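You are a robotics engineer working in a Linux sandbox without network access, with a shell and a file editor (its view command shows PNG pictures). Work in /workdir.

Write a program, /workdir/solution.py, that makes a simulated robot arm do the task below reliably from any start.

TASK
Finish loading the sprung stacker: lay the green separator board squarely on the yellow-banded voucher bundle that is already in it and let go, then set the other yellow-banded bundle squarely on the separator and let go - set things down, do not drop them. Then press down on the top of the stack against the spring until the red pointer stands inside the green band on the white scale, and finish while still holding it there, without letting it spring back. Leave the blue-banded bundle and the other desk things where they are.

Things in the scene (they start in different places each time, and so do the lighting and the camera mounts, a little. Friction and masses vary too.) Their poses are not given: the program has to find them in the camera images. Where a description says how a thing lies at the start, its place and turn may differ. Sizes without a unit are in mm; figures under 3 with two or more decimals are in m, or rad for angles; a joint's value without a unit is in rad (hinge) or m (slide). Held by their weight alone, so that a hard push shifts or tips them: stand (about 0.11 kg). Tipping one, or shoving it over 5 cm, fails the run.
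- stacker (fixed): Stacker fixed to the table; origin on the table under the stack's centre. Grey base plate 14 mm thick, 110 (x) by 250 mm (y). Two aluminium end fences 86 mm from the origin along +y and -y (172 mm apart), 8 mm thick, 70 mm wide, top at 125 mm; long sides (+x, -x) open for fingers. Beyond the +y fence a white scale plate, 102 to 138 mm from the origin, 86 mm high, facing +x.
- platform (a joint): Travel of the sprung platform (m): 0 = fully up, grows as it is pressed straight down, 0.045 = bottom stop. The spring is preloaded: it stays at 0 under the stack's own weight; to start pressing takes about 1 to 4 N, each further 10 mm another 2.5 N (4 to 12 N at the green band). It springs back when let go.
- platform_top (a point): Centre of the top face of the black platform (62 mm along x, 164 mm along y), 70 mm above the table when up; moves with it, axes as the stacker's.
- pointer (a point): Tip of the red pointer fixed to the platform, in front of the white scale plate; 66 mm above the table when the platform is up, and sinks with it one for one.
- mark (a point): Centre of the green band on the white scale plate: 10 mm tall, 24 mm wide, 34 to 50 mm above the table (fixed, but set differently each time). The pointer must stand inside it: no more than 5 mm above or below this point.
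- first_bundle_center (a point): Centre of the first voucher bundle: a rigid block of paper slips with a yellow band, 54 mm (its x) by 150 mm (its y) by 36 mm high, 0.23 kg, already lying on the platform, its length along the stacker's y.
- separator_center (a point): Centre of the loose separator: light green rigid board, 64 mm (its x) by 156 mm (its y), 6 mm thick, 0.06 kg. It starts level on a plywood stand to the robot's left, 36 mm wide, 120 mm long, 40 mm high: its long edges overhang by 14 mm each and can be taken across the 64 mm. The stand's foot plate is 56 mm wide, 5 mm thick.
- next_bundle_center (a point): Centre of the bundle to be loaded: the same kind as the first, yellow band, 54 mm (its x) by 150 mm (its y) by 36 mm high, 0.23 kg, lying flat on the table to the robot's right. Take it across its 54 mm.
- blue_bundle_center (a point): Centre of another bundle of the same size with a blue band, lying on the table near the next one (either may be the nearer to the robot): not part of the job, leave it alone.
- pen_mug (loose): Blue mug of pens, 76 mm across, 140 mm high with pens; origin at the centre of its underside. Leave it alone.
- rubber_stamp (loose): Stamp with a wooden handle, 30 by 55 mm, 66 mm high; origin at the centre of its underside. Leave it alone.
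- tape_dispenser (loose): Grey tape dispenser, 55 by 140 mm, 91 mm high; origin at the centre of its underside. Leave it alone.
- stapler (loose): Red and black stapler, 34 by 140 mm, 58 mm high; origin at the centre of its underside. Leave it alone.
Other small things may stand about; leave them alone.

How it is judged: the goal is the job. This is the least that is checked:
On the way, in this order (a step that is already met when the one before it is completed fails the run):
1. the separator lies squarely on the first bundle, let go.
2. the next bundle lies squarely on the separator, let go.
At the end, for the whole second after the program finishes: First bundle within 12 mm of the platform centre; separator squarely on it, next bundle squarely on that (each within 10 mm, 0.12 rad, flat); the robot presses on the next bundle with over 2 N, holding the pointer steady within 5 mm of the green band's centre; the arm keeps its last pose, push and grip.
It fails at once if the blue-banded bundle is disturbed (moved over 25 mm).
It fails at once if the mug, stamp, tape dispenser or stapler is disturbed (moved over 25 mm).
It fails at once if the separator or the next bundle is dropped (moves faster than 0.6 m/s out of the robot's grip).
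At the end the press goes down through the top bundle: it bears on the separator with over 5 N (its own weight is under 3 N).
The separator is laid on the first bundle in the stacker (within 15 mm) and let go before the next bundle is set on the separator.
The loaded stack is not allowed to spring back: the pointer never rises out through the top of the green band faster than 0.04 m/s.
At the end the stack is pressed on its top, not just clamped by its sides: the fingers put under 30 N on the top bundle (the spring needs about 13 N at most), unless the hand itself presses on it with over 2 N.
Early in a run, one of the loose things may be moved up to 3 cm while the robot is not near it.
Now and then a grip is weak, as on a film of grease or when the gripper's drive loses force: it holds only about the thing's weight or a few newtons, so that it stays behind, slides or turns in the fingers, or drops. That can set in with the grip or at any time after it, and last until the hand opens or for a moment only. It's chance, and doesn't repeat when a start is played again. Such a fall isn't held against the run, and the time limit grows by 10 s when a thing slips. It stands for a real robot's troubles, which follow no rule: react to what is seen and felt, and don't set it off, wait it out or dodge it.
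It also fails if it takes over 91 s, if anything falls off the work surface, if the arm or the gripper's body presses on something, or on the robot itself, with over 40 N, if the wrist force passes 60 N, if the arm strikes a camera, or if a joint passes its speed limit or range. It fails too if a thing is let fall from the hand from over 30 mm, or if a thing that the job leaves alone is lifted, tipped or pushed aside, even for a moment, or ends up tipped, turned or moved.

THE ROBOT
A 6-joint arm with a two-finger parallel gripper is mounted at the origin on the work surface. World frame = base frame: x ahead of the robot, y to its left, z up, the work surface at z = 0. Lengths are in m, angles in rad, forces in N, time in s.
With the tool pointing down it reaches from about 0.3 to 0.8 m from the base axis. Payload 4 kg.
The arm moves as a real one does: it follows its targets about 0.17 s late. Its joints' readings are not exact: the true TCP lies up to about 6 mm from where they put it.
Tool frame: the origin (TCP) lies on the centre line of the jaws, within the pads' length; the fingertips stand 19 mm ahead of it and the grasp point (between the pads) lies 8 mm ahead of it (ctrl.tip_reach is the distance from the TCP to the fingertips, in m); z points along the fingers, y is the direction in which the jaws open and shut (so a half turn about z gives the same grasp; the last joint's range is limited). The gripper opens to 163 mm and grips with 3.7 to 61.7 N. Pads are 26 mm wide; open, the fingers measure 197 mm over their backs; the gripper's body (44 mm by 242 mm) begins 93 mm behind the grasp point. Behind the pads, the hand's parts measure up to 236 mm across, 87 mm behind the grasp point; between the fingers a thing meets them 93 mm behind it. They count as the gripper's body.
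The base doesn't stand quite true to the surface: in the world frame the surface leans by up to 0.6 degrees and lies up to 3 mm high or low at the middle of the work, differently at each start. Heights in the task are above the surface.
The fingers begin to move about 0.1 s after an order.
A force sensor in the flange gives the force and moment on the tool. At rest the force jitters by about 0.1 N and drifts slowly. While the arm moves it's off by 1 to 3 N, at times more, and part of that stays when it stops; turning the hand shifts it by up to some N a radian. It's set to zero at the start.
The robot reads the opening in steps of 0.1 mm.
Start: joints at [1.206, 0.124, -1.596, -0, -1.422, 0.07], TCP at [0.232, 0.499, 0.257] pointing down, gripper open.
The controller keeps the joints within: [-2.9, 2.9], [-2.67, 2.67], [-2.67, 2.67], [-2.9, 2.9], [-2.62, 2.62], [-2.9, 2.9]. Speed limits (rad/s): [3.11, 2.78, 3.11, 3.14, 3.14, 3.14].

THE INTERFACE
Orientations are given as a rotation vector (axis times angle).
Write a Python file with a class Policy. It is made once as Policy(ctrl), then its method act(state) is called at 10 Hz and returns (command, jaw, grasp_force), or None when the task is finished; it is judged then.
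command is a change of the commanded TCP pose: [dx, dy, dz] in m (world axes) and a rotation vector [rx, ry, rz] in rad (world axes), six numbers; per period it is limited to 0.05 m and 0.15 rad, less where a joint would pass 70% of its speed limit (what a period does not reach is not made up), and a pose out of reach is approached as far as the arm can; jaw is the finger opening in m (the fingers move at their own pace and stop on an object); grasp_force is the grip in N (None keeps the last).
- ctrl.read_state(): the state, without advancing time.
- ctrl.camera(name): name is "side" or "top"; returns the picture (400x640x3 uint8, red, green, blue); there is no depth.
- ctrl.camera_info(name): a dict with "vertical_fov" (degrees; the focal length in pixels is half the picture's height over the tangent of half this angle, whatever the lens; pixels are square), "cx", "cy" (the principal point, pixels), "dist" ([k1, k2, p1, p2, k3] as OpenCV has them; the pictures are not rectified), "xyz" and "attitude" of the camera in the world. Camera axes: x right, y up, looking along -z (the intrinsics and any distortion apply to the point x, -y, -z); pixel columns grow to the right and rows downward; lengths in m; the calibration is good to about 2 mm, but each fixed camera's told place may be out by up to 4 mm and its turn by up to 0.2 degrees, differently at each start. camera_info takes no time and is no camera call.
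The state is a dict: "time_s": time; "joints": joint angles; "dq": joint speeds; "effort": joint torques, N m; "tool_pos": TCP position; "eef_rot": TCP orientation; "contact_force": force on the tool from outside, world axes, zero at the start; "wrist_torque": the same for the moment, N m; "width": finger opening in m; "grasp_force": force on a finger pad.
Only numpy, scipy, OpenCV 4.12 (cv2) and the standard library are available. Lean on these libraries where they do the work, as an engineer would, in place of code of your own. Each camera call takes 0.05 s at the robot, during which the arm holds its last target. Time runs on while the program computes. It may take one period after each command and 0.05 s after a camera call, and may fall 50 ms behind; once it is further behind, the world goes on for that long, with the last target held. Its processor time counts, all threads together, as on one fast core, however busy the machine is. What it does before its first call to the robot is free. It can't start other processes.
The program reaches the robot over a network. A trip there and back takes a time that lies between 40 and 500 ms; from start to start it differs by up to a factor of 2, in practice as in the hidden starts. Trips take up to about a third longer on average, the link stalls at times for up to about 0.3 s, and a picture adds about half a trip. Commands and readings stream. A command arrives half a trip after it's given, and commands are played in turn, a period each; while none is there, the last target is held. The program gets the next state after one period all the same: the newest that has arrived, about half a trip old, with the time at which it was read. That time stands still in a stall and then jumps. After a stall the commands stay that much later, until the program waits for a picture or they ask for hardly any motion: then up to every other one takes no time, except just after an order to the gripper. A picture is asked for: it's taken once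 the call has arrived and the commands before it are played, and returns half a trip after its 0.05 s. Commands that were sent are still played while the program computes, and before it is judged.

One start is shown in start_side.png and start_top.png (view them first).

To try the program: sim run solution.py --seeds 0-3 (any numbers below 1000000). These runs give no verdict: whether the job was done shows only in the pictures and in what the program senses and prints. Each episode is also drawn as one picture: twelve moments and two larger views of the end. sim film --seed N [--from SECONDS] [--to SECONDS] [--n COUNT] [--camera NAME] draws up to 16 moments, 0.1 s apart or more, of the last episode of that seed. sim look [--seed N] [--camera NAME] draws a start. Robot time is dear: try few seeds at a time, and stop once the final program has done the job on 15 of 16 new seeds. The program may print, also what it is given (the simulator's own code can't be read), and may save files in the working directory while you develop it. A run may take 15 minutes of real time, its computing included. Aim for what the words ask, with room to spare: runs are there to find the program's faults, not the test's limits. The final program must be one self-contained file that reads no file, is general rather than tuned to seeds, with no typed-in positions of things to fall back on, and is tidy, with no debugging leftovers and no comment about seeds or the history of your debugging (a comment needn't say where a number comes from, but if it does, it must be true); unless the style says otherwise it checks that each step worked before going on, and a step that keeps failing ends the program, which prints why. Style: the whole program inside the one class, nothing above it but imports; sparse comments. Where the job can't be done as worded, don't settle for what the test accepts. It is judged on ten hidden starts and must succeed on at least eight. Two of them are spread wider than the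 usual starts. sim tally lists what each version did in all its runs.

View /workdir/start_side.png

View /workdir/start_top.png

```bash
cd /workdir; ls -la; sim --help; sim run --help; sim look --help; nproc; python3 -c "import cv2,scipy,numpy;print(cv2.__version__,scipy.__version__,numpy.__version__)"
```

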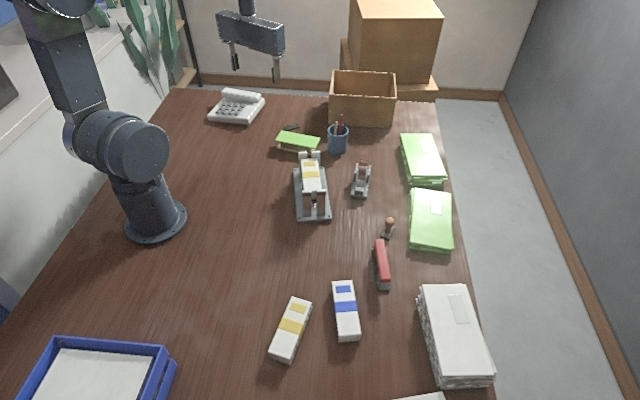

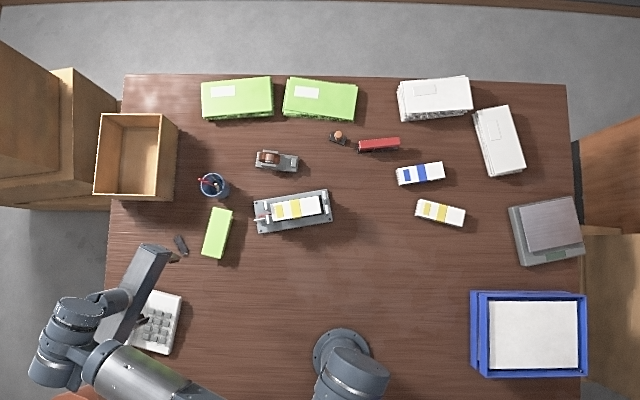

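```text
total 712
drwxr-xr-x  3 agent agent   4096 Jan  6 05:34 .
drwxr-xr-x 23 root  root    4096 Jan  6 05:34 ..
drwxr-xr-x  2 agent agent   4096 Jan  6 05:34 pics
-rw-r--r--  1 agent agent 353028 Jan  1  1970 start_side.png
-rw-r--r--  1 agent agent 358555 Jan  1  1970 start_top.png
usage: sim [-h] {run,look,film,tally} ...

positional arguments:
  {run,look,film,tally}

options:
  -h, --help            show this help message and exit
usage: sim run [-h] [--seeds SEEDS] [--film] program

positional arguments:
  program

options:
  -h, --help     show this help message and exit
  --seeds SEEDS
  --film
usage: sim look [-h] [--seed SEED] [--camera CAMERA]

options:
  -h, --help       show this help message and exit
  --seed SEED
  --camera CAMERA
4
4.12.0 1.16.1 2.3.5
```

```bash
cd /workdir; ls pics; for s in 0 1 2 3; do sim look --seed $s; done; ls pics; sim film --help; sim tally
cat > probe.py <<'E'
import numpy as np, cv2, pickle, time
class Policy:
    def __init__(s, ctrl):
        s.c=ctrl
        print([a for a in dir(ctrl) if not a.startswith('_')], ctrl.tip_reach)
        for n in ('side','top'):
            print(n, ctrl.camera_info(n))
        print(ctrl.read_state())
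        s.n=0
    def act(s, st):
        d={}
        for n in ('side','top'):
            d[n]=[s.c.camera(n) for i in range(3)]; d[n+'_info']=s.c.camera_info(n)
            print(s.c.read_state()['time_s'])
        pickle.dump(d,open('data/p_%d.pkl'%int(time.time()*1000),'wb'))
        return None
E
mkdir -p data; sim run probe.py --seeds 0; ls data
```

```text
picture: /workdir/pics/look_1.png
picture: /workdir/pics/look_2.png
picture: /workdir/pics/look_3.png
picture: /workdir/pics/look_4.png
look_1.png
look_2.png
look_3.png
look_4.png
usage: sim film [-h] [--seed SEED] [--from START] [--to STOP] [--n N]
                [--camera CAMERA]

options:
  -h, --help       show this help message and exit
  --seed SEED
  --from START
  --to STOP
  --n N
  --camera CAMERA
no runs yet
seed 0: ran (2.65 s)
  peaks (forces smoothed over 0.04 s; joint_speed as a share of its limit): {'wrist_N': 0.04, 'joint_speed': 0.0}
  printed:
    ['MotionError', 'camera', 'camera_info', 'read_state', 'tip_reach'] 0.019
    side {'vertical_fov': 55.721470066694216, 'cx': 324.9071261136982, 'cy': 200.82816668956934, 'dist': array([0.00298193, 0.        , 0.        , 0.        , 0.        ]), 'xyz': array([ 0.58910995, -0.73998347,  0.87428993]), 'attitude': array([0.79952925, 0.02770555, 0.0858766 ])}
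    top {'vertical_fov': 56.91039902684714, 'cx': 316.54439376909517, 'cy': 193.4472147582896, 'dist': array([-0.06758801,  0.        ,  0.        ,  0.        ,  0.        ]), 'xyz': array([0.37289968, 0.06753749, 1.21322004]), 'attitude': array([ 0.10497741, -0.10013888, -1.57448867])}
    {'time_s': 0.0, 'joints': array([ 1.20629832e+00,  1.24340525e-01, -1.59600664e+00,  4.91824600e-05,
           -1.42180087e+00,  7.02942653e-02]), 'dq': array([ 0.00117401, -0.0005369 , -0.00233582, -0.00080429, -0.00015216,
           -0.00019681]), 'effort': array([-1.55377062e-02, -3.72464321e+01,  3.02594797e+01, -8.61316922e-01,
            3.59654468e-03,  6.73125222e-03]), 'tool_pos': array([0.23162129, 0.49876571, 0.25719434]), 'eef_rot': array([ 2.64805189e+00,  1.68984951e+00, -7.46066002e-04]), 'contact_force': array([0., 0., 0.]), 'wrist_torque': array([-4.69020839e-05, -6.59927304e-04,  3.99196889e-04]), 'grasp_force': 0.0, 'width': 0.163358}
    0.6167
    1.3
1 run
p_1799213675827.pkl
```

View /workdir/pics/look_1.png

View /workdir/pics/look_2.png

View /workdir/pics/look_3.png

View /workdir/pics/look_4.png

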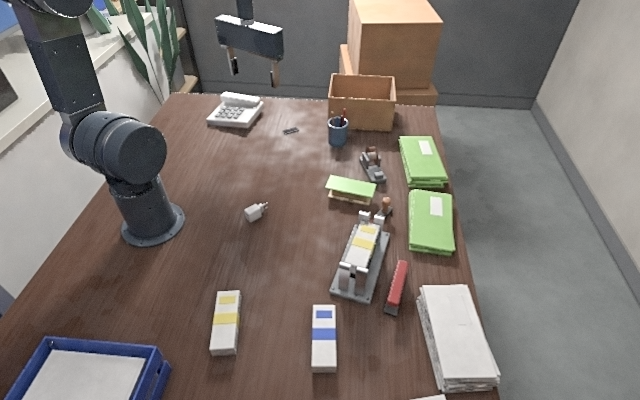

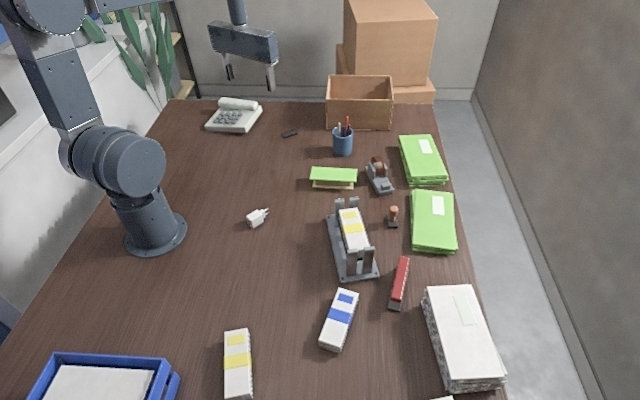

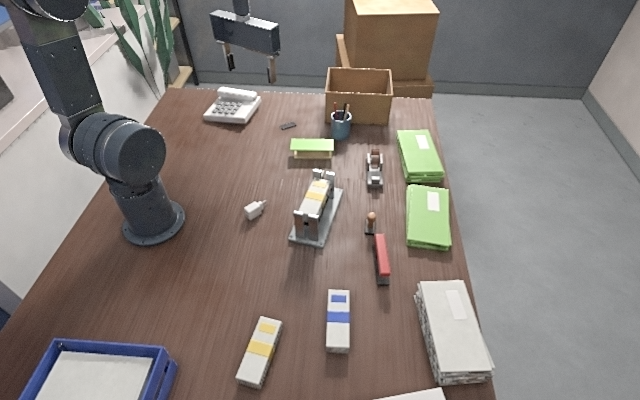

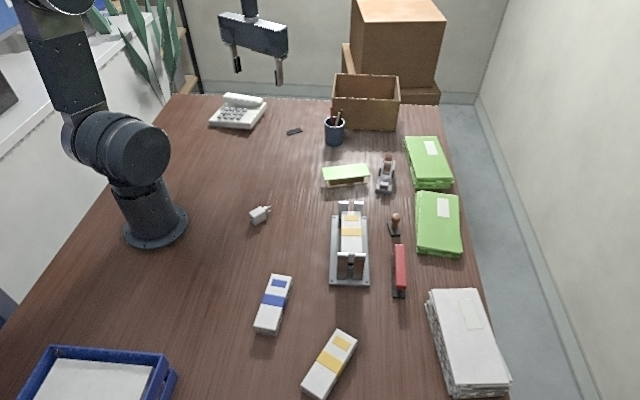

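```bash
cd /workdir; for s in 0 1 2 3; do sim look --seed $s --camera top; done; python3 -c "
import cv2,numpy as np
def z(f,c,r=50,k=6):
    im=cv2.imread(f); print(im.shape); return cv2.resize(im[c[1]-r:c[1]+r,c[0]-r:c[0]+r],None,fx=k,fy=k,interpolation=cv2.INTER_CUBIC)
a=[z('start_side.png',(312,180)),z('start_top.png',(292,210)),z('pics/look_1.png',(362,250)),z('pics/look_2.png',(352,235)),z('pics/look_3.png',(316,205)),z('pics/look_4.png',(350,240))]
cv2.imwrite('z.png',np.vstack([np.hstack(a[:3]),np.hstack(a[3:])]))
a=[cv2.imread('pics/look_%d.png'%i) for i in (5,6,7,8)]
cv2.imwrite('z2.png',np.vstack([np.hstack(a[:2]),np.hstack(a[2:])]))
"
```

View /workdir/z.png

View /workdir/z2.png

```text
picture: /workdir/pics/look_5.png
picture: /workdir/pics/look_6.png
picture: /workdir/pics/look_7.png
picture: /workdir/pics/look_8.png
(400, 640, 3)
(400, 640, 3)
(400, 640, 3)
(400, 640, 3)
(400, 640, 3)
(400, 640, 3)
```

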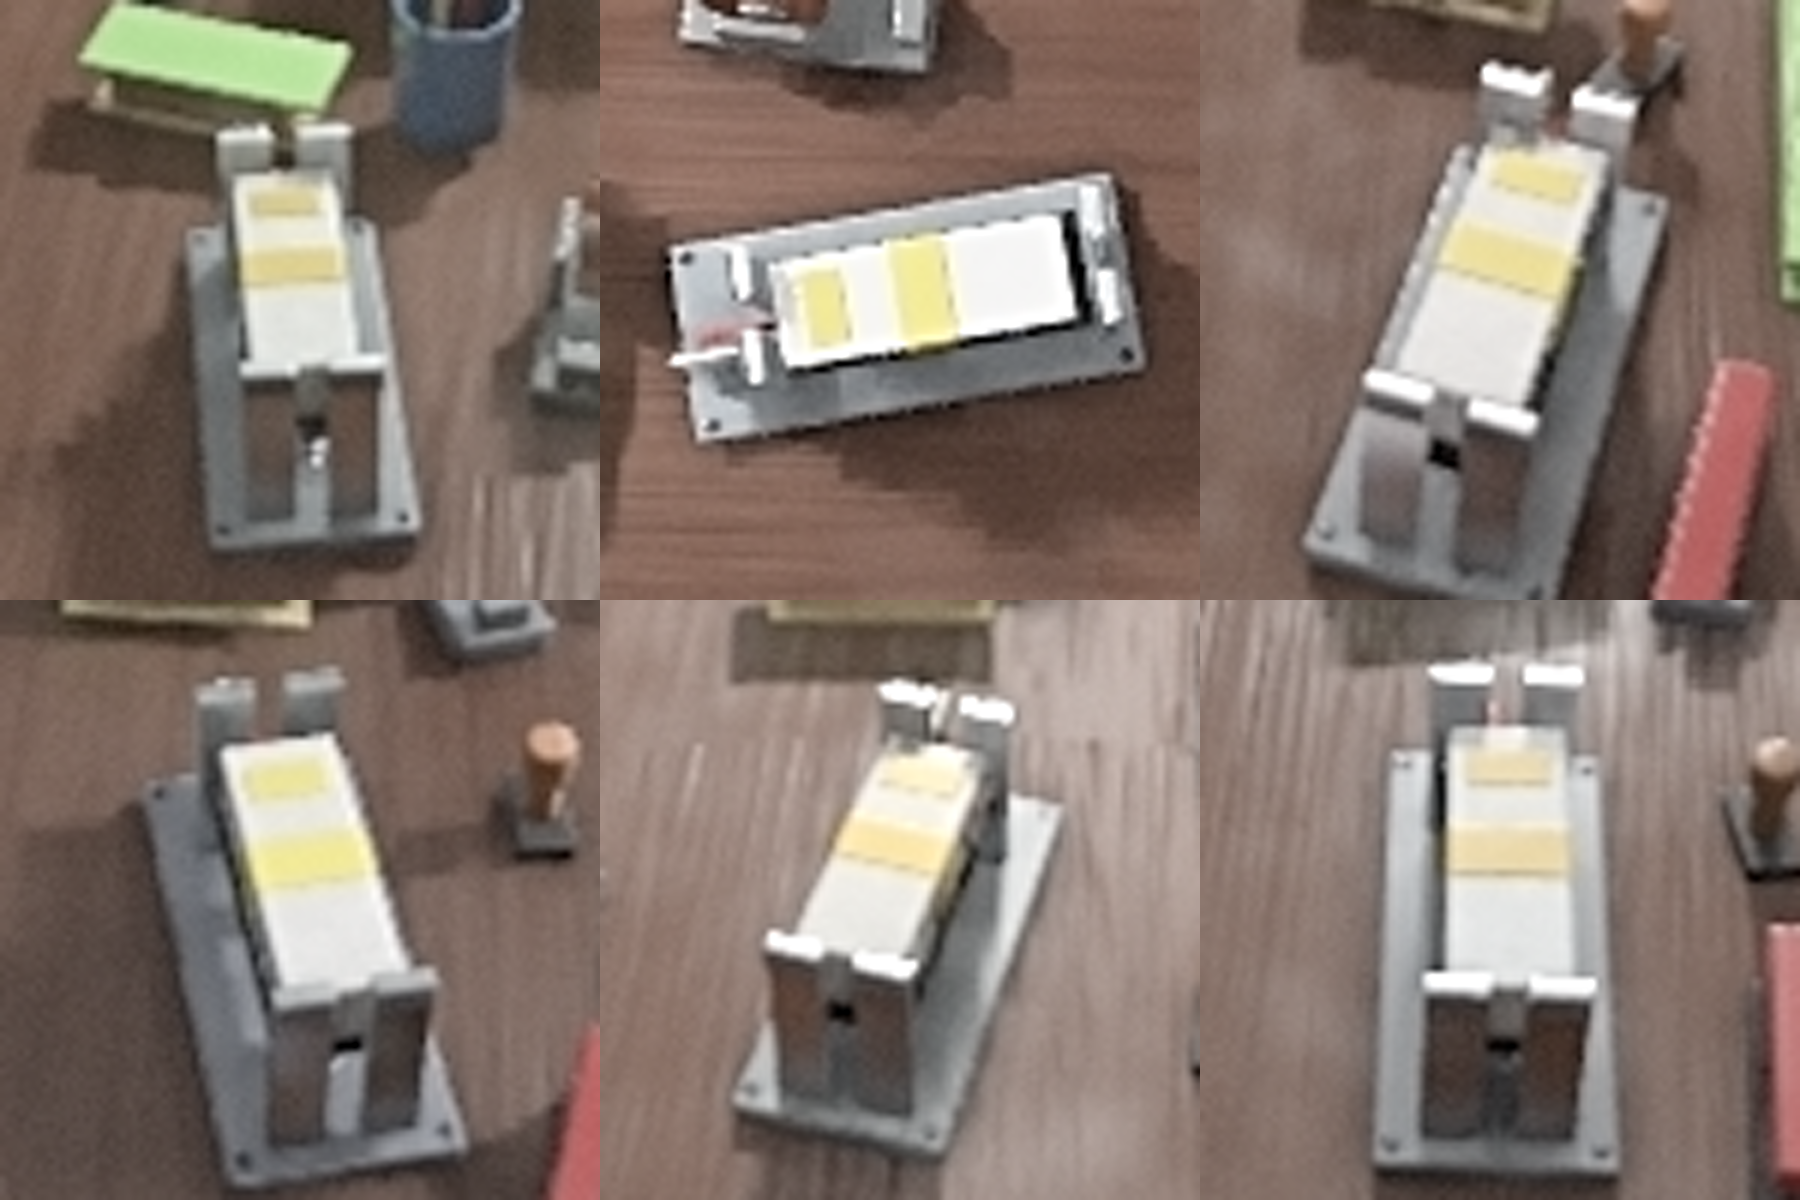

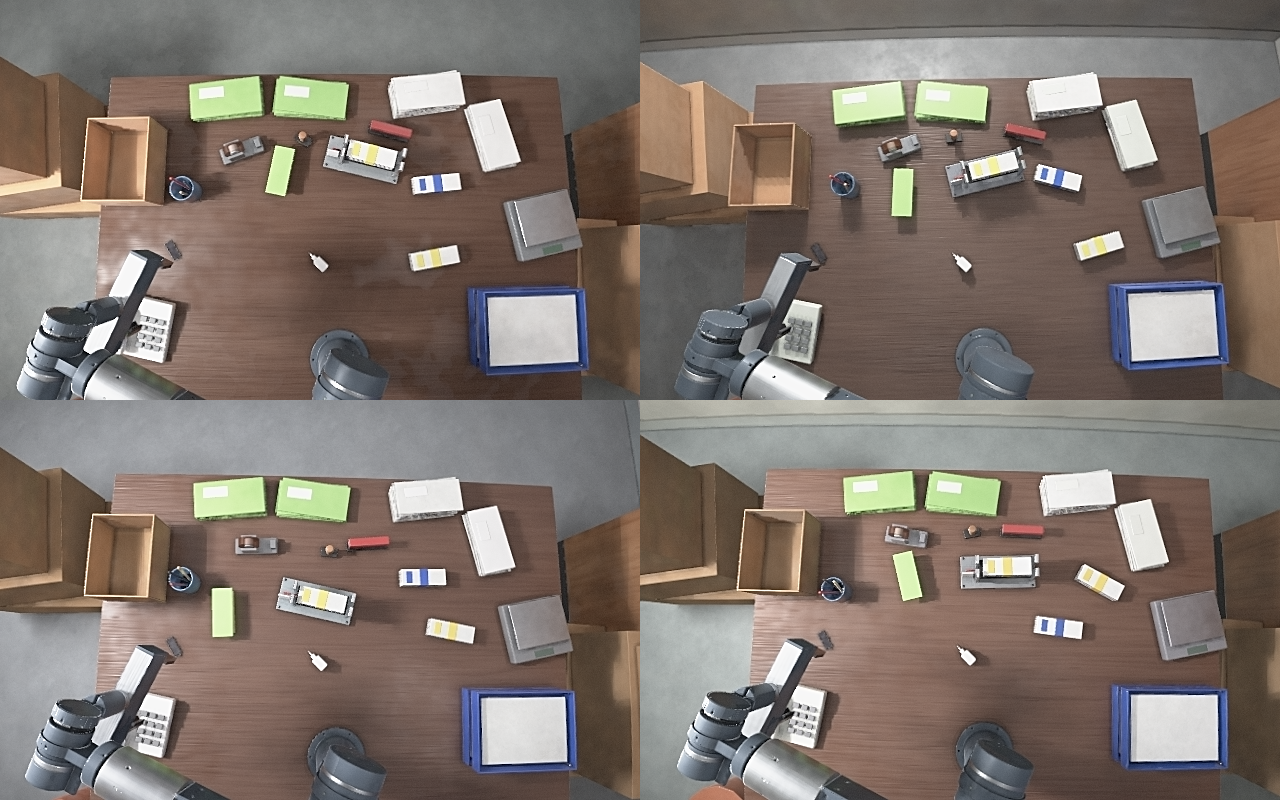

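```bash
cd /workdir; python3 -c "
import cv2,numpy as np
def z(f,c,r=18,k=16):
    im=cv2.imread(f); return cv2.resize(im[c[1]-r:c[1]+r,c[0]-r:c[0]+r],None,fx=k,fy=k,interpolation=cv2.INTER_NEAREST)
a=[z('start_top.png',(262,216)),z('pics/look_5.png',(335,150)),z('pics/look_6.png',(318,178)),z('pics/look_7.png',(288,195)),z('pics/look_8.png',(330,170)),z('pics/look_3.png',(322,176))]
cv2.imwrite('z.png',np.vstack([np.hstack(a[:3]),np.hstack(a[3:])]))
"; ls pics; sim look --camera foo
```

View /workdir/z.png

```text
look_1.png
look_2.png
look_3.png
look_4.png
look_5.png
look_6.png
look_7.png
look_8.png
refused: cameras: side, top
```

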